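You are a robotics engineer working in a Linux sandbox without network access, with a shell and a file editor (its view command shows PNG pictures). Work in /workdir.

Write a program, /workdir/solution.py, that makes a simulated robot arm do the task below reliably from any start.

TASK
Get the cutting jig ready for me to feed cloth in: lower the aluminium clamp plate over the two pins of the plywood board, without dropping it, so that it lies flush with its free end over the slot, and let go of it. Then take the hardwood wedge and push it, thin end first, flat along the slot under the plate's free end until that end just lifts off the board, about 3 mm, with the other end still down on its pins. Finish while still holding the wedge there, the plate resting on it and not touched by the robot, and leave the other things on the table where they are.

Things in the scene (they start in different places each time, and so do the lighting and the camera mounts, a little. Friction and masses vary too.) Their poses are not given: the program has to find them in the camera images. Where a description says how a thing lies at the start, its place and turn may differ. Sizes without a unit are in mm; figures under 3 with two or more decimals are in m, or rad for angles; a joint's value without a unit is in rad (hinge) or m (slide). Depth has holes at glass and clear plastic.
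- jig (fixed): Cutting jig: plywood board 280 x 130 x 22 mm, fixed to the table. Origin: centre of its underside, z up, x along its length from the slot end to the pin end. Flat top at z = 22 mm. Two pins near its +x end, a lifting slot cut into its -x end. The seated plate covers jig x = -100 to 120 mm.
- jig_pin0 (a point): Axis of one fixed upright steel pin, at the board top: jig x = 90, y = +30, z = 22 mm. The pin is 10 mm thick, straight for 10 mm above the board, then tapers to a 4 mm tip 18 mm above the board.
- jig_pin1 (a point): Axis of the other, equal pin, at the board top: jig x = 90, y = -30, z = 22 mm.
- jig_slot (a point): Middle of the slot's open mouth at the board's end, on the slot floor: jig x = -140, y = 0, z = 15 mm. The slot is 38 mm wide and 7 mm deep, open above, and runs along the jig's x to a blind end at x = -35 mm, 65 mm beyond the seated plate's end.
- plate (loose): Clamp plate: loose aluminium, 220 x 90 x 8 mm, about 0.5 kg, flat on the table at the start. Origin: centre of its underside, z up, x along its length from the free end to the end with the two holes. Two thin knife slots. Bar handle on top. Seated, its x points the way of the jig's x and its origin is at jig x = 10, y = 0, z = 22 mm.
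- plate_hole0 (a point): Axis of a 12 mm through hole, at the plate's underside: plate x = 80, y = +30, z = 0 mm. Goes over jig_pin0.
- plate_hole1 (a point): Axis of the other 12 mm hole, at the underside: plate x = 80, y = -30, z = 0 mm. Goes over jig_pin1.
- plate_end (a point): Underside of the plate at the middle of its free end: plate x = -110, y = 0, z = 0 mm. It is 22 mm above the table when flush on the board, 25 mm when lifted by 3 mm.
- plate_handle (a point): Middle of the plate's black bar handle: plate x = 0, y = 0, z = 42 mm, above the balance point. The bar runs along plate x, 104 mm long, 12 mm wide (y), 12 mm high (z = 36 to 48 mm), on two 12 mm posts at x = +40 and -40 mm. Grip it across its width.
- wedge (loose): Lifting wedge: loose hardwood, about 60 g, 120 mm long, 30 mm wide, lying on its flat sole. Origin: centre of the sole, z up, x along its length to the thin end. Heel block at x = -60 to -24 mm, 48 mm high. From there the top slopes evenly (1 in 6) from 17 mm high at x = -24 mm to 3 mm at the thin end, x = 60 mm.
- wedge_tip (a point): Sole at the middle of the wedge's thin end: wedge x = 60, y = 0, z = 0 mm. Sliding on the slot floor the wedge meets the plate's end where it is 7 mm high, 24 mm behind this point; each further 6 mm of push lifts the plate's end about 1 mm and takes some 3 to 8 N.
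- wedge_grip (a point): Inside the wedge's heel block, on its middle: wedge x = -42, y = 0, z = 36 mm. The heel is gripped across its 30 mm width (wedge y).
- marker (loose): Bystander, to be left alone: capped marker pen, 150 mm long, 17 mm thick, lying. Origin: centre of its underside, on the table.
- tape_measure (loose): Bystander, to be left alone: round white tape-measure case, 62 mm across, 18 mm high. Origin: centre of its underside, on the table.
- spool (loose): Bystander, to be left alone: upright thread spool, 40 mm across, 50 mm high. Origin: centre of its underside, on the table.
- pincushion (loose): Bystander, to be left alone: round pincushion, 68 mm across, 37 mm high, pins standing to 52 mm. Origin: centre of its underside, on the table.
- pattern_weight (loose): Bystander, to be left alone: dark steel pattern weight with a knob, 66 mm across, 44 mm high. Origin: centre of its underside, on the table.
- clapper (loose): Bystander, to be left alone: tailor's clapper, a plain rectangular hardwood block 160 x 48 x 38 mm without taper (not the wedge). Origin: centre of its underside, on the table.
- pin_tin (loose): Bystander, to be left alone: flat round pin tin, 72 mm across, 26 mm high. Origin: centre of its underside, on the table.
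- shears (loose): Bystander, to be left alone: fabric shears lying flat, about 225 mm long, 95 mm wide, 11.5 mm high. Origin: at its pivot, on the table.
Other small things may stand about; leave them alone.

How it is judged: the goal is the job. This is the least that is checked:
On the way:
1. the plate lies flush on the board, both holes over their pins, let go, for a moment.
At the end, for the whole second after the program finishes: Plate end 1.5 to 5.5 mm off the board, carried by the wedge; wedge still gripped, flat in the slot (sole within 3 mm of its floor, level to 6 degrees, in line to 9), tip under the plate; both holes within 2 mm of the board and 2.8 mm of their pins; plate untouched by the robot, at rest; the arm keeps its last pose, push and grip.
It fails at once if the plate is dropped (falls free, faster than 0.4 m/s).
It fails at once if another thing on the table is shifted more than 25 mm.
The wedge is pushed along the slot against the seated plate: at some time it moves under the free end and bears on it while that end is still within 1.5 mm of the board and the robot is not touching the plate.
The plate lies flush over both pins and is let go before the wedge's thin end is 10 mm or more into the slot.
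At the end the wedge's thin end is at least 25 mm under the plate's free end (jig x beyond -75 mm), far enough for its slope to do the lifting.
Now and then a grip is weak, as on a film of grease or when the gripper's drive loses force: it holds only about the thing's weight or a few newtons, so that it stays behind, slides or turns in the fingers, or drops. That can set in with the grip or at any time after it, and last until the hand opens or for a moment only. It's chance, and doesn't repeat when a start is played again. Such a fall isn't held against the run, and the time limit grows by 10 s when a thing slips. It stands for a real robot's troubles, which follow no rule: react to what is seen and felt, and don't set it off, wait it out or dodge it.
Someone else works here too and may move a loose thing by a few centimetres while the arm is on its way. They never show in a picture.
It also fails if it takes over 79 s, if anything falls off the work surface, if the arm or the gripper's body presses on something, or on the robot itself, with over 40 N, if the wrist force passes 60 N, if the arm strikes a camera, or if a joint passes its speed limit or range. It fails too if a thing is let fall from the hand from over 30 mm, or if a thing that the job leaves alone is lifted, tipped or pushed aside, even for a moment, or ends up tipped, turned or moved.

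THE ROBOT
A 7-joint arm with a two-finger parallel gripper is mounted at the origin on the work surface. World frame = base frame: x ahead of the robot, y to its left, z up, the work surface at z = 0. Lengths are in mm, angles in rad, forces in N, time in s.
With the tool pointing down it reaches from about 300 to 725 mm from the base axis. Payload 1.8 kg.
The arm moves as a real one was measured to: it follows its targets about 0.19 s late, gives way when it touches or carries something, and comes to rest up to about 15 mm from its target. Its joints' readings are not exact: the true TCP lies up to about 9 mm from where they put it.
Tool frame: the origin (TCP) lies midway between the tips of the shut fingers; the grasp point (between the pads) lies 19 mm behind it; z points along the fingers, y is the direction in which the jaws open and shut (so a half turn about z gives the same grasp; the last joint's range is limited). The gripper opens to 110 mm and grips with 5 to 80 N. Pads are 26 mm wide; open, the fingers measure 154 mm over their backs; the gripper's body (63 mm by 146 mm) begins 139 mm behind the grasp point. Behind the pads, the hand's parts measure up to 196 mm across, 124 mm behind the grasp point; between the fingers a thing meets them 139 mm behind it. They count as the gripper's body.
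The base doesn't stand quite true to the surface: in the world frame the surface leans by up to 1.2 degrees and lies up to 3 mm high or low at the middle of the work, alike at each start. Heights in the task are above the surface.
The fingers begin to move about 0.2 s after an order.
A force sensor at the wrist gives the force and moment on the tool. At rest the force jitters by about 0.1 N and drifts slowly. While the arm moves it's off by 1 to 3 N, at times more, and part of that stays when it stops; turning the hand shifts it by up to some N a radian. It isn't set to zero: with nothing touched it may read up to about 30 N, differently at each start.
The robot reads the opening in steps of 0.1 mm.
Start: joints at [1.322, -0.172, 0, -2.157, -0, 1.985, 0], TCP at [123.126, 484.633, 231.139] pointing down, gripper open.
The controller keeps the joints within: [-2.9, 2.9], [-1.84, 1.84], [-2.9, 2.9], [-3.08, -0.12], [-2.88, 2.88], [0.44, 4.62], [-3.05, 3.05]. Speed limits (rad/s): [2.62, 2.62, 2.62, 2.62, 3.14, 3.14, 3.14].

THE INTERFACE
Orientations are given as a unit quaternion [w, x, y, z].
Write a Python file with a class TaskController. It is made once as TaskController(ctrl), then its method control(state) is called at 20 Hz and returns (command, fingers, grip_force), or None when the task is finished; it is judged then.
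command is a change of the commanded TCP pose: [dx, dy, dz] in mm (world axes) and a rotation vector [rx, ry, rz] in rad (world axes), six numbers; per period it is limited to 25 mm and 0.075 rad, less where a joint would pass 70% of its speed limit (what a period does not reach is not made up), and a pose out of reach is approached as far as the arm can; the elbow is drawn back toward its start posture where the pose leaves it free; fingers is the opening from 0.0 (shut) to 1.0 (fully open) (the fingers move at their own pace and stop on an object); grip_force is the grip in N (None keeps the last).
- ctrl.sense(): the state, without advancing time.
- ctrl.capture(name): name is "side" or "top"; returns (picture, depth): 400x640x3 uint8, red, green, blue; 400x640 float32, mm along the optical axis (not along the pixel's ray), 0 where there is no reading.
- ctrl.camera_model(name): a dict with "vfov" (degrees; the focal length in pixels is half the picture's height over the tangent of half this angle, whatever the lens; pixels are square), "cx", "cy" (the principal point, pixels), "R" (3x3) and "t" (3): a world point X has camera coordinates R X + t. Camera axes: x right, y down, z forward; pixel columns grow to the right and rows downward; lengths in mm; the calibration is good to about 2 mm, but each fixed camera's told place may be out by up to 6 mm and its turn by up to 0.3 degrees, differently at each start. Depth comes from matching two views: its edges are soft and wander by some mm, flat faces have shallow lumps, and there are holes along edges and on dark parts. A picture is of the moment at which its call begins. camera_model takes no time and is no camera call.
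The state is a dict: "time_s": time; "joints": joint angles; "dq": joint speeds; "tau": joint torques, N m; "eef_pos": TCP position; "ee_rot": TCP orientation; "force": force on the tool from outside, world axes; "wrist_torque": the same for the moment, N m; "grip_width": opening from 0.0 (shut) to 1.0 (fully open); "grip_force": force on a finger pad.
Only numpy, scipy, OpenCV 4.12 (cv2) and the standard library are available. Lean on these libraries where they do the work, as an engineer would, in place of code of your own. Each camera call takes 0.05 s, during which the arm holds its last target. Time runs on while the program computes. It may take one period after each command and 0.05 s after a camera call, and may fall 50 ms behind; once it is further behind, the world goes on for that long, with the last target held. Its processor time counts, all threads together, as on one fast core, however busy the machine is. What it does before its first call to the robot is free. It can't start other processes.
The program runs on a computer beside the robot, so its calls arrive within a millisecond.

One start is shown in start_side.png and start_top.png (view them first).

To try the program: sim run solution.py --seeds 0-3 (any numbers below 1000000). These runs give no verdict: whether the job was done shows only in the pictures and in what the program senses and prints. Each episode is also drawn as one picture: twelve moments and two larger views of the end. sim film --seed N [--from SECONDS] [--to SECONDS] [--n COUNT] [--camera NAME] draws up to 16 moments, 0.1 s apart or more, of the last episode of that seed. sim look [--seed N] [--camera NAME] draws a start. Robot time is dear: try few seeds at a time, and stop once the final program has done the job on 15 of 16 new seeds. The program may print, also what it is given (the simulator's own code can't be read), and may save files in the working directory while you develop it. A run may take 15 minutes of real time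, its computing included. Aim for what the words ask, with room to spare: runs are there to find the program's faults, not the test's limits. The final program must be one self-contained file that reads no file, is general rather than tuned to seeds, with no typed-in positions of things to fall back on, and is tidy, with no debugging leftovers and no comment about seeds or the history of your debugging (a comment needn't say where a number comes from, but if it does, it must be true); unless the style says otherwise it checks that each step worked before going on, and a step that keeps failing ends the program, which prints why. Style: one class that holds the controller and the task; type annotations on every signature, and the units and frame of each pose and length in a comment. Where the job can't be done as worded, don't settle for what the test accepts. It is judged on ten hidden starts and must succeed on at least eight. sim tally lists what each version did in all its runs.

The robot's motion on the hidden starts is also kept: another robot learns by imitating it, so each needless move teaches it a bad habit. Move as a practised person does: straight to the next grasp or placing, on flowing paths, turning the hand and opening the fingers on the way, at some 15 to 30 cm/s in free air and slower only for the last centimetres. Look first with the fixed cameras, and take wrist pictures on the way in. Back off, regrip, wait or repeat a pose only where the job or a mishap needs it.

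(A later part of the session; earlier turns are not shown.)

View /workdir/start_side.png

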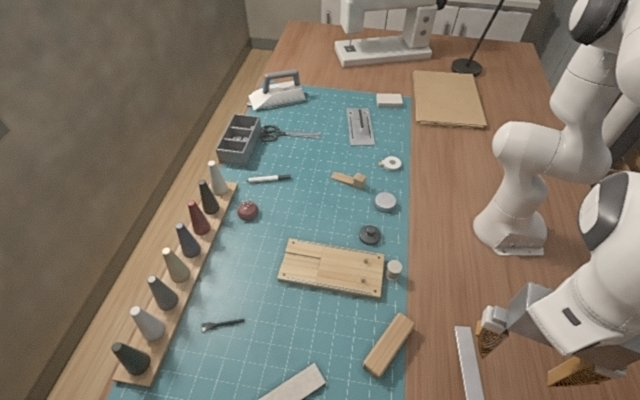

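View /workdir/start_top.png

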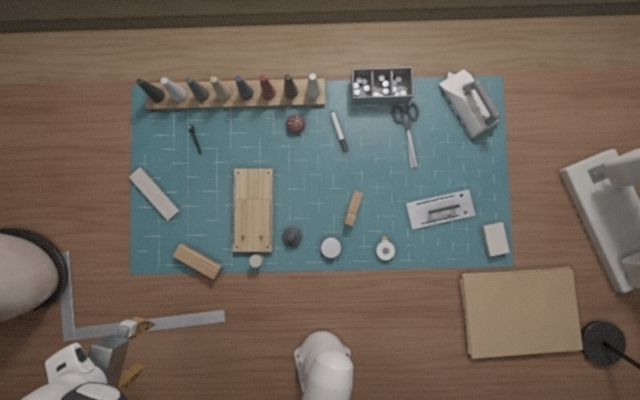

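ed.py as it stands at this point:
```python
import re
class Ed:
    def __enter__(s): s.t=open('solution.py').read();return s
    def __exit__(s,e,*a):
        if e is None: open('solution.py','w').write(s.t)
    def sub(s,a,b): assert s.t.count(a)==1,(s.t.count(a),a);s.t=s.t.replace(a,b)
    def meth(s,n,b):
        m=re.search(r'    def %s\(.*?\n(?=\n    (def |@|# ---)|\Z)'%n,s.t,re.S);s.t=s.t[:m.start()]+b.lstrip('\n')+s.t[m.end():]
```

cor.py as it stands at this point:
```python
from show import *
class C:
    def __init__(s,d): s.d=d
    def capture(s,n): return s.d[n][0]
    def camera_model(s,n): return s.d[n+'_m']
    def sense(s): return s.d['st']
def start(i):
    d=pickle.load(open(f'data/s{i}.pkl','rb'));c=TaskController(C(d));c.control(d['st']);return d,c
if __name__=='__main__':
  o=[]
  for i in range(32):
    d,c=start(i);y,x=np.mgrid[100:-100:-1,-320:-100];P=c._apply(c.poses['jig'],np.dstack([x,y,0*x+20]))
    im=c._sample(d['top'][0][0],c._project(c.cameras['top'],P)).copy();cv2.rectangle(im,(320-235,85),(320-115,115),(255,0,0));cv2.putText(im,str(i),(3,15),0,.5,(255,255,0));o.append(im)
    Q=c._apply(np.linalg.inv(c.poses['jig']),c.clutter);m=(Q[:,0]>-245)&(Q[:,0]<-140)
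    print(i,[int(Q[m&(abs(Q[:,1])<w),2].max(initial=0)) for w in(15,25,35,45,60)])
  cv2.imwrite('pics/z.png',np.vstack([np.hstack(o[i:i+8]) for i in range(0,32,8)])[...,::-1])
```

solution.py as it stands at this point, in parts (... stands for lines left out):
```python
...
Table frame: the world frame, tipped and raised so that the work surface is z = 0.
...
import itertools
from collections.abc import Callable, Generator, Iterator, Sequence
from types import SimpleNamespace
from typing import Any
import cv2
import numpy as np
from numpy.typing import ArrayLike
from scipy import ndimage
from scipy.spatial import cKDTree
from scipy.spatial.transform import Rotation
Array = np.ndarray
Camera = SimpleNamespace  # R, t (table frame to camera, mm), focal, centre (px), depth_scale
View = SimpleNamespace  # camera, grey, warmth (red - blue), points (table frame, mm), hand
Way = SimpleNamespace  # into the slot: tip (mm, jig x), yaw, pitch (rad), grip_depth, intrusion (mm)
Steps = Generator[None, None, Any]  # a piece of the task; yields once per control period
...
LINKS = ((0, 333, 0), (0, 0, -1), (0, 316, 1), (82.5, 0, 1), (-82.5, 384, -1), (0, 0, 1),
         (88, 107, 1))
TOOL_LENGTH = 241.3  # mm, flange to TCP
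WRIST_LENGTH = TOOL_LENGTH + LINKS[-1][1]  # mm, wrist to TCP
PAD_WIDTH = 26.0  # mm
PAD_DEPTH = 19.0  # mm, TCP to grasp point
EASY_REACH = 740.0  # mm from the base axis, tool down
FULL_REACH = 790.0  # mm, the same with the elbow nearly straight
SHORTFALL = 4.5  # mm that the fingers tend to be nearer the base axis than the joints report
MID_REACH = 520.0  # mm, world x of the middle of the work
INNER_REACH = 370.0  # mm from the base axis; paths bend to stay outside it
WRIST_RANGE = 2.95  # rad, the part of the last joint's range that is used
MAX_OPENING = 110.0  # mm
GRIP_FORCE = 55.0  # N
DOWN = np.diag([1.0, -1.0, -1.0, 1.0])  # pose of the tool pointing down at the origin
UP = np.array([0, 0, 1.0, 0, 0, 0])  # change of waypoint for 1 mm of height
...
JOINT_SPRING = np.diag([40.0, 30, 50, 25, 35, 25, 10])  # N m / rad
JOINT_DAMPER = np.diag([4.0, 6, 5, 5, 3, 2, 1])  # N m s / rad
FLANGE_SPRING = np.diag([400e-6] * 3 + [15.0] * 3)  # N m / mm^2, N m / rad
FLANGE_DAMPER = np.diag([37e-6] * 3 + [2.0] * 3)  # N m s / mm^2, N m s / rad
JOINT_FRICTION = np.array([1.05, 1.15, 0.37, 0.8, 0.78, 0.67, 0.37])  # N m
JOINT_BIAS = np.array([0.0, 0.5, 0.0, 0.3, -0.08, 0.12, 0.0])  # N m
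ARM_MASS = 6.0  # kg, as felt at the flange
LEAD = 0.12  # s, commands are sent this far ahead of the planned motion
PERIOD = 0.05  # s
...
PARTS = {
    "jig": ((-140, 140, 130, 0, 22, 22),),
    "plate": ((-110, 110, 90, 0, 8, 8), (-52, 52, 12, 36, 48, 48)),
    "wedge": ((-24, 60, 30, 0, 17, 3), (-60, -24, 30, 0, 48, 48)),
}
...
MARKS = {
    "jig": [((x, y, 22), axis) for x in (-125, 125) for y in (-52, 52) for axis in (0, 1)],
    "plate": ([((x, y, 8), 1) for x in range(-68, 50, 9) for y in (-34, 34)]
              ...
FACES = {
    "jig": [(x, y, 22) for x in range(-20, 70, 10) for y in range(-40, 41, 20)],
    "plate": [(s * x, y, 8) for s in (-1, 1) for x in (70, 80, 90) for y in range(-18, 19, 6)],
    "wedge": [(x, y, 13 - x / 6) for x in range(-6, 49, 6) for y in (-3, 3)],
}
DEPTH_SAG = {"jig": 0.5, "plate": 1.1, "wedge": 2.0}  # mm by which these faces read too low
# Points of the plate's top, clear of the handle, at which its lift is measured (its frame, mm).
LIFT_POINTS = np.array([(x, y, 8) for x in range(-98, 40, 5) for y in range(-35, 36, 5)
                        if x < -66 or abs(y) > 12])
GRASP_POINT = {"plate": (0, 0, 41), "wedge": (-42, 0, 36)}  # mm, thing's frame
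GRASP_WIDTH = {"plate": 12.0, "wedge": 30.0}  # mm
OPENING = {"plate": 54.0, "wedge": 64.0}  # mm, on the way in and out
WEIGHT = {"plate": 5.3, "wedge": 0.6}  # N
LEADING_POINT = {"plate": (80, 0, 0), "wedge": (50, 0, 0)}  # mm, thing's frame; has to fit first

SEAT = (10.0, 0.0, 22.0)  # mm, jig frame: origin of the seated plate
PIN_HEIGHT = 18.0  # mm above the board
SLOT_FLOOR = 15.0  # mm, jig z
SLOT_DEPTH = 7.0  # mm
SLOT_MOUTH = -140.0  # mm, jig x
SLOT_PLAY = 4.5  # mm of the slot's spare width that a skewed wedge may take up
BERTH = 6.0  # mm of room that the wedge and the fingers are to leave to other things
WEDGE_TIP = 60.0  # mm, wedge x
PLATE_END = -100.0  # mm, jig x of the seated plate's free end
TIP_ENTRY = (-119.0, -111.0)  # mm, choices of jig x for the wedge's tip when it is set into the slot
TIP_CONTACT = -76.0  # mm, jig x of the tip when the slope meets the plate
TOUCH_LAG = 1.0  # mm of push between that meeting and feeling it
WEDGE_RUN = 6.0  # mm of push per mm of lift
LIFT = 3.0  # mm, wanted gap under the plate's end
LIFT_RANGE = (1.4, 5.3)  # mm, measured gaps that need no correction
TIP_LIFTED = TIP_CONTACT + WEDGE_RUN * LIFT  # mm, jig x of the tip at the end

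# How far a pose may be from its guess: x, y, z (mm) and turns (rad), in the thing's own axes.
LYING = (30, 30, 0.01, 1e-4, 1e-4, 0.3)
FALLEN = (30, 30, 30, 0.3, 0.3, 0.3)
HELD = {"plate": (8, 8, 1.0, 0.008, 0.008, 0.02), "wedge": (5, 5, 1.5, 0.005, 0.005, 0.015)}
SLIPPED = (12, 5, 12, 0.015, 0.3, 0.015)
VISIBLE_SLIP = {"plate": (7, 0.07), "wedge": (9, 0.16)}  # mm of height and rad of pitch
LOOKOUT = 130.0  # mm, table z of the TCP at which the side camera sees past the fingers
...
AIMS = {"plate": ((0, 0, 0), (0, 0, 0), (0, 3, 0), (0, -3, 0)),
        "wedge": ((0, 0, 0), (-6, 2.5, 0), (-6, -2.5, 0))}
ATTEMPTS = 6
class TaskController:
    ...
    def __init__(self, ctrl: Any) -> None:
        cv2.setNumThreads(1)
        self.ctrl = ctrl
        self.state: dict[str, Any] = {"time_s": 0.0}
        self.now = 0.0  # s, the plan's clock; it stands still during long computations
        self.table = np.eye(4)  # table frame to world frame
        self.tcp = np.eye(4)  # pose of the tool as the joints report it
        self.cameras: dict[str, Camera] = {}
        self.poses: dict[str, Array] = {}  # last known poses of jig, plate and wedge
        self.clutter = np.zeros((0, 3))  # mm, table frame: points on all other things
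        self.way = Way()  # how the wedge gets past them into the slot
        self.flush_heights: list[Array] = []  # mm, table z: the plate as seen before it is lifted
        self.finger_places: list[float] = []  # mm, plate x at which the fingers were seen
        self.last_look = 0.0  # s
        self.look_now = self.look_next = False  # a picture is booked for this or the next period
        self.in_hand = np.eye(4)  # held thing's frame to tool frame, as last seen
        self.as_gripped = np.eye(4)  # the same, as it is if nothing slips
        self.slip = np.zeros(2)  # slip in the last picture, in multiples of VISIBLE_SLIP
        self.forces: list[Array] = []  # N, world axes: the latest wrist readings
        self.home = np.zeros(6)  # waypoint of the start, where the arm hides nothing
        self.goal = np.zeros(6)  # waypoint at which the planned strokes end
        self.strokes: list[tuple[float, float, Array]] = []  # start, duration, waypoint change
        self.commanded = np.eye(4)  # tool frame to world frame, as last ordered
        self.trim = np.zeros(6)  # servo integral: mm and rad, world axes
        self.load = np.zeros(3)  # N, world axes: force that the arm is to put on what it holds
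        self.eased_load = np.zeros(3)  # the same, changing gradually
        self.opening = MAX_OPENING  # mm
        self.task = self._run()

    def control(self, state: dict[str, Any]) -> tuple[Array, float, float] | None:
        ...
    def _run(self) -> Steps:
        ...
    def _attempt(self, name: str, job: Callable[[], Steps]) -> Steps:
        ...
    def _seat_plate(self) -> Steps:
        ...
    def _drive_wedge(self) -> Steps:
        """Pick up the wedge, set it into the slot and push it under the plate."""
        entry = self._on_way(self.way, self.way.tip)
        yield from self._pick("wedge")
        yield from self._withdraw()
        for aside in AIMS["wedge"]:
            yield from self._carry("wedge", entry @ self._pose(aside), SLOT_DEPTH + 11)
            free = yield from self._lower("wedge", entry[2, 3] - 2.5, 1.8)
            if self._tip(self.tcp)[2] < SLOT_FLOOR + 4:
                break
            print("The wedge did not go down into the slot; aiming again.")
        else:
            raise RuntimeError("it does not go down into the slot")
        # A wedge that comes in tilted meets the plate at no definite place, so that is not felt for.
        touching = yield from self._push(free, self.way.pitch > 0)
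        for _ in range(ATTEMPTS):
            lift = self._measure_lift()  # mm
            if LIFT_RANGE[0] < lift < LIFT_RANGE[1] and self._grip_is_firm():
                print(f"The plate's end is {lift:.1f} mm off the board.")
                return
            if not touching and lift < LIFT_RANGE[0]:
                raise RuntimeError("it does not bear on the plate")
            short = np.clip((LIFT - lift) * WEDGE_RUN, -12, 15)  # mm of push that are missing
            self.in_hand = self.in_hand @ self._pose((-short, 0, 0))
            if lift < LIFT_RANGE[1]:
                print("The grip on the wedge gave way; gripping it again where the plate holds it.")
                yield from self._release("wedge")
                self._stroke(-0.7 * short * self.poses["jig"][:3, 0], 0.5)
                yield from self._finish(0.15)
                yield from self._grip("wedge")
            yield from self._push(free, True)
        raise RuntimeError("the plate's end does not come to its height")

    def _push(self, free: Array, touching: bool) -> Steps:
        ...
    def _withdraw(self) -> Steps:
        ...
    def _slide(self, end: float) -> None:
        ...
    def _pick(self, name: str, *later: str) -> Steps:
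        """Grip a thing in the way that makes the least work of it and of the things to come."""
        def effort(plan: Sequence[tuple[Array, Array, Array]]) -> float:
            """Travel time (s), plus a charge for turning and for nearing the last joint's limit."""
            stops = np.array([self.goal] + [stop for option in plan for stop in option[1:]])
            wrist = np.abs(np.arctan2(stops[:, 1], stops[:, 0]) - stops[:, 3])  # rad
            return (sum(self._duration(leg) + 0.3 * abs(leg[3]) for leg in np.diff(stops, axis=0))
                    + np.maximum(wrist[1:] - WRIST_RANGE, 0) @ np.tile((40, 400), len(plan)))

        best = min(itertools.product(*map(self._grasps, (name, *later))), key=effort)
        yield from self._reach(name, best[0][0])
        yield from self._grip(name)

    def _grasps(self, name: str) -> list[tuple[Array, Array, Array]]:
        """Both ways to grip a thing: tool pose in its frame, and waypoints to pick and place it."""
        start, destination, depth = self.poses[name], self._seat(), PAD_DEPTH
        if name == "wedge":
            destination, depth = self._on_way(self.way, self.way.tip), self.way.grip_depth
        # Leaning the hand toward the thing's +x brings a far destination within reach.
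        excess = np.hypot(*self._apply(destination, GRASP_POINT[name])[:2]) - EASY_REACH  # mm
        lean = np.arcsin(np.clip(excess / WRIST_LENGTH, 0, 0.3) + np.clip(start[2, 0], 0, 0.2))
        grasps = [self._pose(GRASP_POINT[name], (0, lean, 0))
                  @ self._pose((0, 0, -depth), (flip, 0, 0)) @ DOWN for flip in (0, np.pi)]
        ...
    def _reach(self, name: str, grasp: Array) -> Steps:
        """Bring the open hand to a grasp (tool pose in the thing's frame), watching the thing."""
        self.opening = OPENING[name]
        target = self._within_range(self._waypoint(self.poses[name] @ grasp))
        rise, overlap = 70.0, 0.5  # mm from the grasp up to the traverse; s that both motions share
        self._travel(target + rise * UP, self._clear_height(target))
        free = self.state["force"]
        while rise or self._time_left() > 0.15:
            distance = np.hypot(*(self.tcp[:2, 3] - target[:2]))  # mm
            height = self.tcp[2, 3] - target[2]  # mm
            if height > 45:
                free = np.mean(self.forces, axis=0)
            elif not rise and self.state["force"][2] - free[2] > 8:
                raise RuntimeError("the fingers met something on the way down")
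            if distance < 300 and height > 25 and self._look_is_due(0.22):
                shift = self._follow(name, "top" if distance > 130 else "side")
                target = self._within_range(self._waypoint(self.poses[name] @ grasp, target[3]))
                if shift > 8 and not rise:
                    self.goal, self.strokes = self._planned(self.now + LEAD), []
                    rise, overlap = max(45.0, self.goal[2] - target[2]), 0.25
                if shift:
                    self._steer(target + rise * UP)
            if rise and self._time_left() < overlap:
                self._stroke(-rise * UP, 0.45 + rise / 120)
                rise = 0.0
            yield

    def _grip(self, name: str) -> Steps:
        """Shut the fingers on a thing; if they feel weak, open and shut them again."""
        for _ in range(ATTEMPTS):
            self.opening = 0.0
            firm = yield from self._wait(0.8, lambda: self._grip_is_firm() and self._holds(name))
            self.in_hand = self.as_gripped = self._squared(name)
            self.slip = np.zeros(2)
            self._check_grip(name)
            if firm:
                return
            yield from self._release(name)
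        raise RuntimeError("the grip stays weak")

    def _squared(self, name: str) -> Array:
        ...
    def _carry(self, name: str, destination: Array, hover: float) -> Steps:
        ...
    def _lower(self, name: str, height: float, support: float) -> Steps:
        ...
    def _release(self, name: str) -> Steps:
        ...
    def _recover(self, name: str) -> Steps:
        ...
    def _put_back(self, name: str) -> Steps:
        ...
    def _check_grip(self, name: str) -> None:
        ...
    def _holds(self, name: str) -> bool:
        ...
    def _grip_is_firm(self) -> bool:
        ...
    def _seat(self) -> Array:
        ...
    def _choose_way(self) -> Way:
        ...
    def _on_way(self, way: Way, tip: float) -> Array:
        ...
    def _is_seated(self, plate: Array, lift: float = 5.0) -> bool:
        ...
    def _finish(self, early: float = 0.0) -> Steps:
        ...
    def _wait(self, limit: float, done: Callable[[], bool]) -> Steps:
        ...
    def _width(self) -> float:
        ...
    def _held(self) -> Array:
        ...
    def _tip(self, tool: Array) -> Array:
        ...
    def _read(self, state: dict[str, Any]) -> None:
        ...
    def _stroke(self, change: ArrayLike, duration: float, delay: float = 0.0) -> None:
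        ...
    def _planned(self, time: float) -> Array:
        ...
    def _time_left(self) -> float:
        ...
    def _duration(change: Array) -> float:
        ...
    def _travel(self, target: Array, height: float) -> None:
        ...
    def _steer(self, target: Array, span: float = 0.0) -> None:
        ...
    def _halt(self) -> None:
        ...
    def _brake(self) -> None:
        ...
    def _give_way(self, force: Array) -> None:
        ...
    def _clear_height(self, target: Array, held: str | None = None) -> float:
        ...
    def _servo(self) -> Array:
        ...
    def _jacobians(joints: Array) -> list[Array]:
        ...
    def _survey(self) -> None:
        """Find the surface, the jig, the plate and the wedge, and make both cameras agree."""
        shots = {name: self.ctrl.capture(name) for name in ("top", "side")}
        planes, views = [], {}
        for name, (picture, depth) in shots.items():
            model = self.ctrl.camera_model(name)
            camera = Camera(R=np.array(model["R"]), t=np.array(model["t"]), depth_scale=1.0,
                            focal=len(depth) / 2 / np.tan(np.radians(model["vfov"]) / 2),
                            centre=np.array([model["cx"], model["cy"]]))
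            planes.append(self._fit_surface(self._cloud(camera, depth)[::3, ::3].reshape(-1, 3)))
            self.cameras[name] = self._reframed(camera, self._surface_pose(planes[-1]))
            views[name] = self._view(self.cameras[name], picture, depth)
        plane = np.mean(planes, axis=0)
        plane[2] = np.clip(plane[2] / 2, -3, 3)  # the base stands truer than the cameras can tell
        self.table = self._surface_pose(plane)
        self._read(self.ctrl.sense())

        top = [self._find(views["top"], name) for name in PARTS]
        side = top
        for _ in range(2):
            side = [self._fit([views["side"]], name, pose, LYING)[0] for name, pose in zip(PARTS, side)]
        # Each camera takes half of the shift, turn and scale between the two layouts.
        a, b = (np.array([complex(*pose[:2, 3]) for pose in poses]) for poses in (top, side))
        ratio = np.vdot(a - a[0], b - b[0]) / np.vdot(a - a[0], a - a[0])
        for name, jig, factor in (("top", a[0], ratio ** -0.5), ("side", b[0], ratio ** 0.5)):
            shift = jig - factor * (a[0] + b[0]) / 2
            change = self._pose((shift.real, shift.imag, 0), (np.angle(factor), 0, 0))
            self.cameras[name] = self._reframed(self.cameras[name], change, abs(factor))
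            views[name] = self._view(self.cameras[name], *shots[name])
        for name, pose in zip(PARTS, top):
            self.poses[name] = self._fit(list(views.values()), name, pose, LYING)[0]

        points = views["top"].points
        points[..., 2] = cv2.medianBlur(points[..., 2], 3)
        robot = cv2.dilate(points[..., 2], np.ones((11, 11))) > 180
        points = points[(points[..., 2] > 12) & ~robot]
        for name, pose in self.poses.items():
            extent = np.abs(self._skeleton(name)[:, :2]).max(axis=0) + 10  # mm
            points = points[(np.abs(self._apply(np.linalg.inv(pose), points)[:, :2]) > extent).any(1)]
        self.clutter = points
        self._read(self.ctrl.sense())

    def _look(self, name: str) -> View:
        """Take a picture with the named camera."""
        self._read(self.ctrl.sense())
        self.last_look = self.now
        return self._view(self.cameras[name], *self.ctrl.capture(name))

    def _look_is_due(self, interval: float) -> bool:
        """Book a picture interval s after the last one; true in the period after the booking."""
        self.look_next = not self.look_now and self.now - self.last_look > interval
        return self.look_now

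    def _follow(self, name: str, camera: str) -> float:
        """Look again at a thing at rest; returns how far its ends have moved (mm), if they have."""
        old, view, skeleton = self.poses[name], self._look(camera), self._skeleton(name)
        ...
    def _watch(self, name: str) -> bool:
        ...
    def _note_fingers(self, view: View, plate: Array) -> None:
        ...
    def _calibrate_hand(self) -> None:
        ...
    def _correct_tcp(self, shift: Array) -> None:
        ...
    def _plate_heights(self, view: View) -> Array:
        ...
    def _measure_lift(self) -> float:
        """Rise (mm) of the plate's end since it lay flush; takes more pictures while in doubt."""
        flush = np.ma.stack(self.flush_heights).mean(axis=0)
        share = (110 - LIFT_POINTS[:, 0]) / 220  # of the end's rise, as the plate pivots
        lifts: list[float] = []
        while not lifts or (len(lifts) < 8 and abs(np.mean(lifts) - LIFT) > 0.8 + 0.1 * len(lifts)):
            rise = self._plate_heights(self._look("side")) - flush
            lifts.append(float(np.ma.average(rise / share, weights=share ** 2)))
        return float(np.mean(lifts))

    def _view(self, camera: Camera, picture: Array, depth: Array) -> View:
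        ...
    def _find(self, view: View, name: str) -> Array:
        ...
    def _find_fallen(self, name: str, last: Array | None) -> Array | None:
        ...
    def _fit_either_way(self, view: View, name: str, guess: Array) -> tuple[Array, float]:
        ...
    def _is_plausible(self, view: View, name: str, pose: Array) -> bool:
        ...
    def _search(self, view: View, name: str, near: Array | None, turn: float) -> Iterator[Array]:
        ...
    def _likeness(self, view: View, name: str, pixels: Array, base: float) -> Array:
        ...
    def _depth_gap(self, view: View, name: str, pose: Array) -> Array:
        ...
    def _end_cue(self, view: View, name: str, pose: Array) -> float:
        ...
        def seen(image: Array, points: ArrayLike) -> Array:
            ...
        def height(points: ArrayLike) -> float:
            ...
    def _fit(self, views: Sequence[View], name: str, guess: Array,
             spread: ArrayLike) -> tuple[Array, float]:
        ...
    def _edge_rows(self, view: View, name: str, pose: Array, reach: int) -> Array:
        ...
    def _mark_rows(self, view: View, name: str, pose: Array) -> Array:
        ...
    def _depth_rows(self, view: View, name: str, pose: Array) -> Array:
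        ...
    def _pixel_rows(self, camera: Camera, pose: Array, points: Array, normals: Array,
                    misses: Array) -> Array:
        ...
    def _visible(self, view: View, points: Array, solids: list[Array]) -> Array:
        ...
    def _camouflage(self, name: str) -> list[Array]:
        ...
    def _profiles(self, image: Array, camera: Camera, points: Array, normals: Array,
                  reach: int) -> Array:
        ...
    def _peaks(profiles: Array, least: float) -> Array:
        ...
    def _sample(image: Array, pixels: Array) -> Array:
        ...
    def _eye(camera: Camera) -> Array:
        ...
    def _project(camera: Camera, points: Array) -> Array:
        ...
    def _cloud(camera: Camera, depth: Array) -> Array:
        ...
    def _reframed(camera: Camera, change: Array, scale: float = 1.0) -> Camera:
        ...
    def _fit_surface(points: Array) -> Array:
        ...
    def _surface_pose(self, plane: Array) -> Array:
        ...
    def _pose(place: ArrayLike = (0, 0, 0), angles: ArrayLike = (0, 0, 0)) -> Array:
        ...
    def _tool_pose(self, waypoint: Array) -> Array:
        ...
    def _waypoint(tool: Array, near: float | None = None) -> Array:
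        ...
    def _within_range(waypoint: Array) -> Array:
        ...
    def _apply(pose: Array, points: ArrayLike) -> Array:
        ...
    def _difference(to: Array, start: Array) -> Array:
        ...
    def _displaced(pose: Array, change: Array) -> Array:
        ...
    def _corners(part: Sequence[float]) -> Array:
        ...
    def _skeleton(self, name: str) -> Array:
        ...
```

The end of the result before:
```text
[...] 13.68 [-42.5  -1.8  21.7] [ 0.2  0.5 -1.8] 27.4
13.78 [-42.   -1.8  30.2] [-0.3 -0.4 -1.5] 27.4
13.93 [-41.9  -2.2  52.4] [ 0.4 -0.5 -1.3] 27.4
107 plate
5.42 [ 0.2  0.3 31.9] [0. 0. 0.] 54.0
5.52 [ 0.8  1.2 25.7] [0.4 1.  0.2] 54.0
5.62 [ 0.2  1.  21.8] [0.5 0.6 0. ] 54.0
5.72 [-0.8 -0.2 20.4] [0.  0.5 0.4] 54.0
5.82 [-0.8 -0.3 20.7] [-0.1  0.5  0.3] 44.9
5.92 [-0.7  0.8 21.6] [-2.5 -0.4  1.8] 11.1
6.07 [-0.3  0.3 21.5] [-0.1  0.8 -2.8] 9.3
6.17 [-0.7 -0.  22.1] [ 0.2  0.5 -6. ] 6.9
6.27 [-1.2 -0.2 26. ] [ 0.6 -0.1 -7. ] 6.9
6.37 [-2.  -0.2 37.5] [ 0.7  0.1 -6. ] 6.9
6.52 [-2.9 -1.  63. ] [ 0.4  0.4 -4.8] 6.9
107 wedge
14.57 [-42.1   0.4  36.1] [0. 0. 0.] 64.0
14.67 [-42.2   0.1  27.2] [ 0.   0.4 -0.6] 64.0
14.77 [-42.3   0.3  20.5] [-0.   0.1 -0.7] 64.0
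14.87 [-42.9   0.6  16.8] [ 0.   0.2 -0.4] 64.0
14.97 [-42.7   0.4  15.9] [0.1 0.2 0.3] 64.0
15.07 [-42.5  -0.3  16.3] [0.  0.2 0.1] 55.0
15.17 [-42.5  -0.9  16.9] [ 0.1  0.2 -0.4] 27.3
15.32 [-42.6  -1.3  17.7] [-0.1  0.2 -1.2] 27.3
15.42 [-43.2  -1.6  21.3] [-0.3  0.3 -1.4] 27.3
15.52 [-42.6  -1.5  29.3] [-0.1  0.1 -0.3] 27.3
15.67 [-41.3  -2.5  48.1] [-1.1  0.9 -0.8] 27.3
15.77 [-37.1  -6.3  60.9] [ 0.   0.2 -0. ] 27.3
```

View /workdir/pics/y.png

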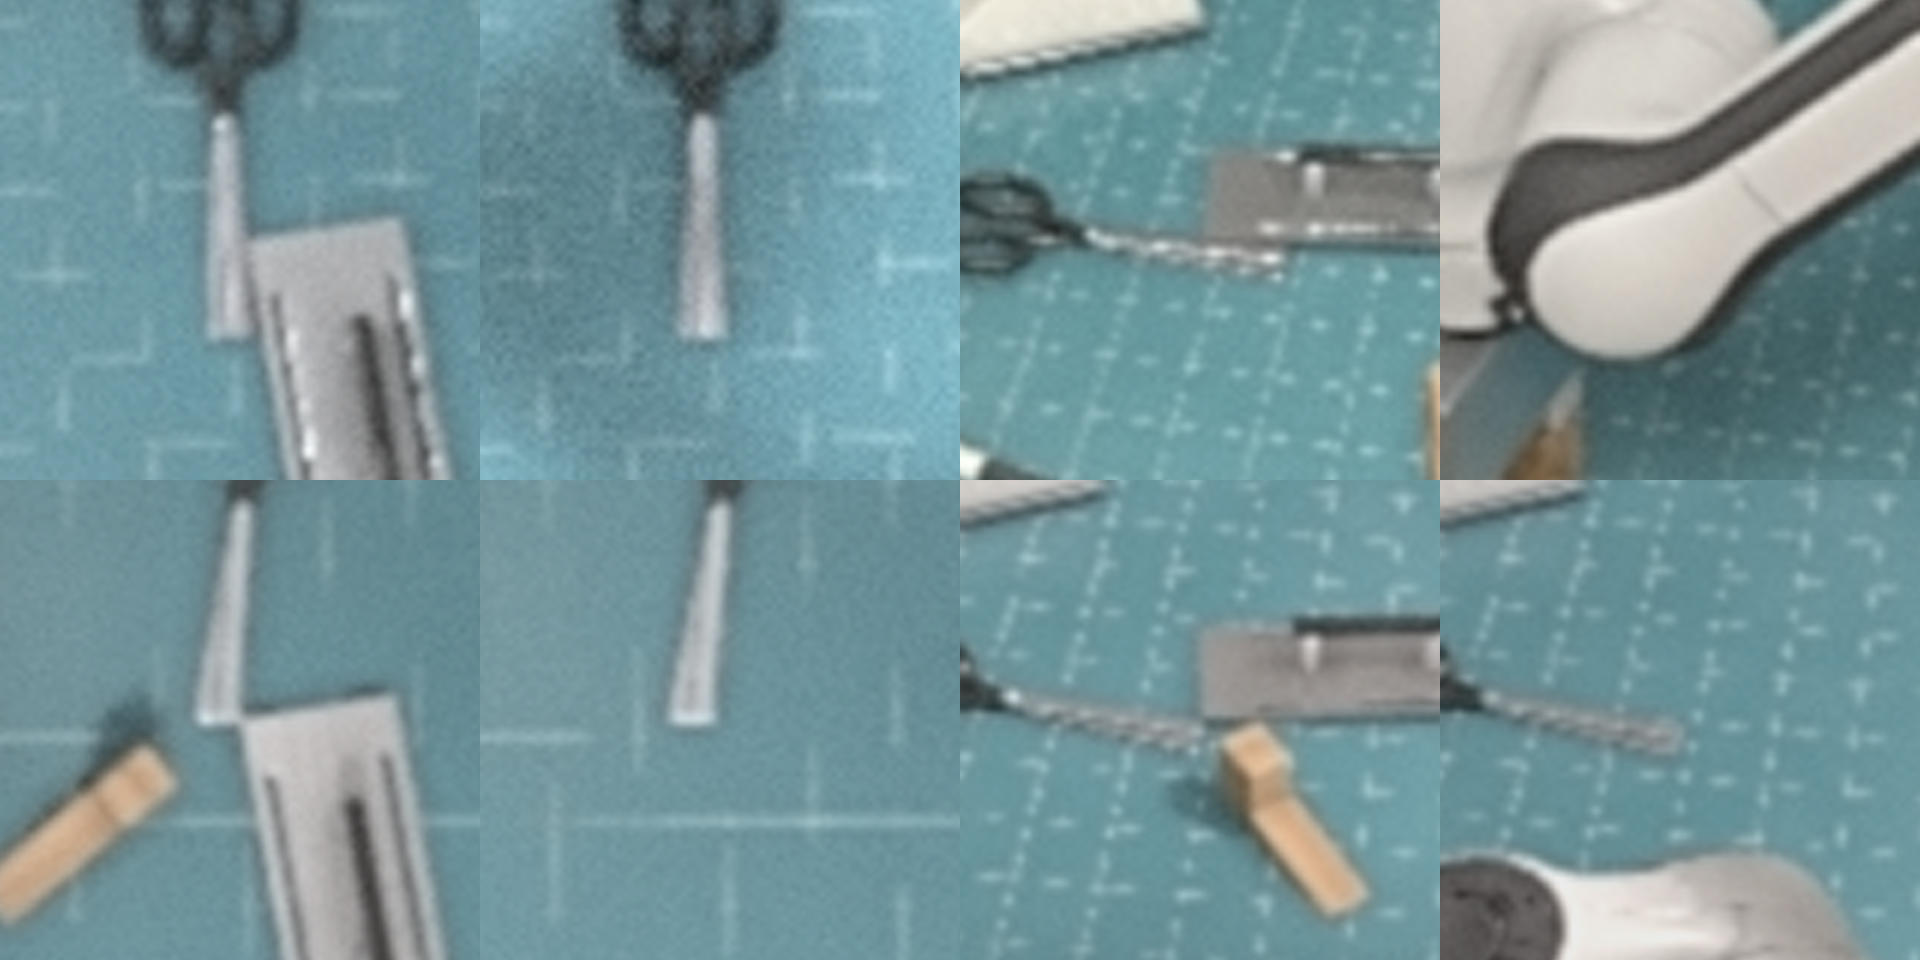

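```bash
cd /workdir && cp solution.py v22.py && python3 - <<'E'
from ed import Ed
with Ed() as e:
    e.sub('''WEIGHT = {''','''NUDGE = {"plate": 8.0, "wedge": 5.0}  # mm by which a thing is drawn off a close neighbour
WEIGHT = {''')
    e.sub('LIFT_RANGE = (1.4, 5.3)','LIFT_RANGE = (2.0, 4.6)')
    e.sub('''points on all other things
        self.way = Way()  # how the wedge gets past them into the slot''','''points on other things that stand up
        self.neighbours = np.zeros((0, 3))  # the same, with flat things included
        self.way = Way()  # how the wedge gets past them into the slot''')
    e.sub('''            self.poses[name] = self._fit(list(views.values()), name, pose, LYING)[0]

        points = views["top"].points
        points[..., 2] = cv2.medianBlur(points[..., 2], 3)
        robot = cv2.dilate(points[..., 2], np.ones((11, 11))) > 180
        points = points[(points[..., 2] > 12) & ~robot]
        for name, pose in self.poses.items():
            extent = np.abs(self._skeleton(name)[:, :2]).max(axis=0) + 10  # mm
            points = points[(np.abs(self._apply(np.linalg.inv(pose), points)[:, :2]) > extent).any(1)]
        self.clutter = points
        self._read(self.ctrl.sense())
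''','''            self.poses[name] = self._fit(list(views.values()), name, pose, LYING)[0]
        self._map_others(views["top"])
        self._read(self.ctrl.sense())

    def _map_others(self, view: View) -> None:
        """Note where all other things are: tall ones by their depth, flat ones by their colour."""
        def others(mask: Array, margin: float) -> Array:
            """The masked points (mm, table frame) over margin mm from jig, plate and wedge."""
            points = view.points[mask]
            for name in self.poses:
                points = points[np.abs(self._outside(name, points)).max(axis=1) > margin]
            return points

        heights = view.points[..., 2] = cv2.medianBlur(view.points[..., 2], 3)  # mm
        robot = cv2.dilate(heights, np.ones((11, 11))) > 180
        tint = np.uint8(np.clip(128 + 100 * view.warmth / (view.grey + 5), 0, 255))  # 128: grey
        off_mat = (cv2.subtract(tint, cv2.medianBlur(tint, 91)) > 14) & (tint < 143)
        self.clutter = others((heights > 12) & ~robot, 10)
        self.neighbours = np.vstack([self.clutter, others(off_mat & ~robot, 7)])

    def _outside(self, name: str, points: Array) -> Array:
        """From a thing's footprint to each point (mm, table frame): mm along the thing's x and y."""
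        extent = np.abs(self._skeleton(name)[:, :2]).max(axis=0)  # mm
        local = self._apply(np.linalg.inv(self.poses[name]), points)[:, :2]
        return local - np.clip(local, -extent, extent)
''')
    e.sub('''        yield from self._grip(name)

    def _grasps''','''        yield from self._grip(name)
        self._stroke(0.6 * self._nudge(name)[0] * self.poses[name][:3, 0], 0.3, -LEAD)

    def _nudge(self, name: str) -> Array:
        """Shift that takes a lying thing off its close neighbours: mm along its x and y."""
        offsets = self._outside(name, self.neighbours)
        gaps = np.linalg.norm(offsets, axis=1)  # mm
        close = (gaps > 0) & (gaps < 18)
        away = -np.sum(offsets[close] / gaps[close, None], axis=0)
        return NUDGE[name] * away / max(np.abs(away).max(), 8)

    def _grasps''')
    e.sub('''        self.opening = OPENING[name]
        target = self._within_range(self._waypoint(self.poses[name] @ grasp))
''','''        def aim(yaw: float | None) -> Array:
            """Waypoint of the grasp, set aside so that shutting draws the thing off its neighbours."""
            aside = self._pose((0, self._nudge(name)[1], 0))
            return self._within_range(self._waypoint(self.poses[name] @ aside @ grasp, yaw))

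        self.opening = OPENING[name]
        target = aim(None)
''')
    e.sub('''                target = self._within_range(self._waypoint(self.poses[name] @ grasp, target[3]))
''','''                target = aim(target[3]) if shift else target
''')
    e.sub('''        for _ in range(ATTEMPTS):
            lift = self''','''        for corrections in range(ATTEMPTS):
            lift = self''')
    e.sub('if not touching and lift < LIFT_RANGE[0]:','if not touching and lift < LIFT / 3:')
    e.sub('''            if lift < LIFT_RANGE[1]:
''','''            if lift < (LIFT_RANGE[0] if corrections else LIFT / 3) or not self._grip_is_firm():
''')
    e.sub('(len(lifts) < 8 and abs(np.mean(lifts) - LIFT) > 0.8 + 0.1 * len(lifts))','(len(lifts) < 8 and abs(np.mean(lifts) - LIFT) > 0.3 + 0.1 * len(lifts))')
E
python3 - <<'E'
from cor import *
import time
o=[]
def tile(i,c,im):
    t=time.process_time();n=[c._nudge(k) for k in('plate','wedge')];t=time.process_time()-t
    if np.abs(n).max()<1: return
    print(i,n,len(c.neighbours),'%.3f'%t);cam=c.cameras['top'];k='plate' if abs(n[0]).max()>1 else 'wedge';u=c._project(cam,c.poses[k][:3,3]).round()-60
    a=cv2.warpAffine(im,np.array([[3,0,-3*u[0]],[0,3,-3*u[1]]]),(360,360))
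    for p in np.int32((c._project(cam,c.neighbours)-u)*3): cv2.circle(a,p.tolist(),0,(255,0,0))
    cv2.putText(a,str(i),(3,15),0,.5,(255,255,0));o.append(a)
for i in range(32):
    d,c=start(i);tile(i,c,d['top'][0][0])
for i in(106,107):
    d,c=load(i);c.poses={n:X for n,_,_,_,(X,_) in d['shots'][1]['fits'][-3:]};c._map_others(vw(c,d['shots'][0]));tile(i,c,d['shots'][0]['im'][0])
save(o)
E
```

View /workdir/pics/z.png

```text
0 [array([8. , 0.1]), array([5. , 2.8])] 38246 0.005
1 [array([-0., -1.]), array([-0., -5.])] 35851 0.004
2 [array([-0., -0.]), array([1., 5.])] 35713 0.004
3 [array([-0., -0.]), array([-0., -5.])] 36193 0.005
4 [array([-0., -7.]), array([-0. ,  3.1])] 35379 0.004
5 [array([-0., -0.]), array([3.7, 5. ])] 36354 0.004
6 [array([-0., -0.]), array([5. , 4.6])] 36928 0.005
7 [array([-0.,  1.]), array([-0., -0.])] 37104 0.004
8 [array([-2., -0.]), array([-0.2,  5. ])] 36716 0.004
9 [array([-0., -2.]), array([ 1.6, -5. ])] 36591 0.004
10 [array([-0., -0.]), array([-0.,  5.])] 35555 0.005
11 [array([-0., -0.]), array([-0.9,  5. ])] 35168 0.005
12 [array([-0., -0.]), array([-0. ,  4.4])] 35534 0.005
13 [array([4.3, 8. ]), array([-0.,  5.])] 35282 0.004
14 [array([-0., -0.]), array([ 3.1, -0. ])] 35851 0.004
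15 [array([-0., -0.]), array([2.5, 3.1])] 34741 0.004
16 [array([-0., -0.]), array([-0., -5.])] 35829 0.004
17 [array([-0., -0.]), array([ 0.6, -3.8])] 37356 0.004
18 [array([4.3, 8. ]), array([-0., -5.])] 35935 0.004
19 [array([-0., -0.]), array([5. , 0.6])] 35885 0.004
20 [array([8. , 1.5]), array([2.4, 5. ])] 35684 0.004
21 [array([-0.,  3.]), array([-0.,  5.])] 36503 0.005
22 [array([-0.,  1.]), array([1.2, 3.8])] 37260 0.004
23 [array([-0., -0.]), array([-0., -5.])] 35051 0.005
24 [array([-0., -0.]), array([5., 5.])] 36088 0.005
25 [array([8. , 1.2]), array([2.5, 1.2])] 35033 0.005
26 [array([ 1., -0.]), array([ 1.2, -1.2])] 35543 0.004
28 [array([-0., -0.]), array([-0. ,  3.8])] 35911 0.004
29 [array([-0.,  8.]), array([-0. , -0.6])] 36521 0.004
30 [array([0.5, 8. ]), array([ 5. , -0.5])] 36699 0.005
31 [array([-0., -0.]), array([ 5. , -1.2])] 35694 0.004
106 [array([1.8, 8. ]), array([5. , 1.7])] 22804 0.003
107 [array([8. , 6.9]), array([5. , 0.6])] 26089 0.003
```

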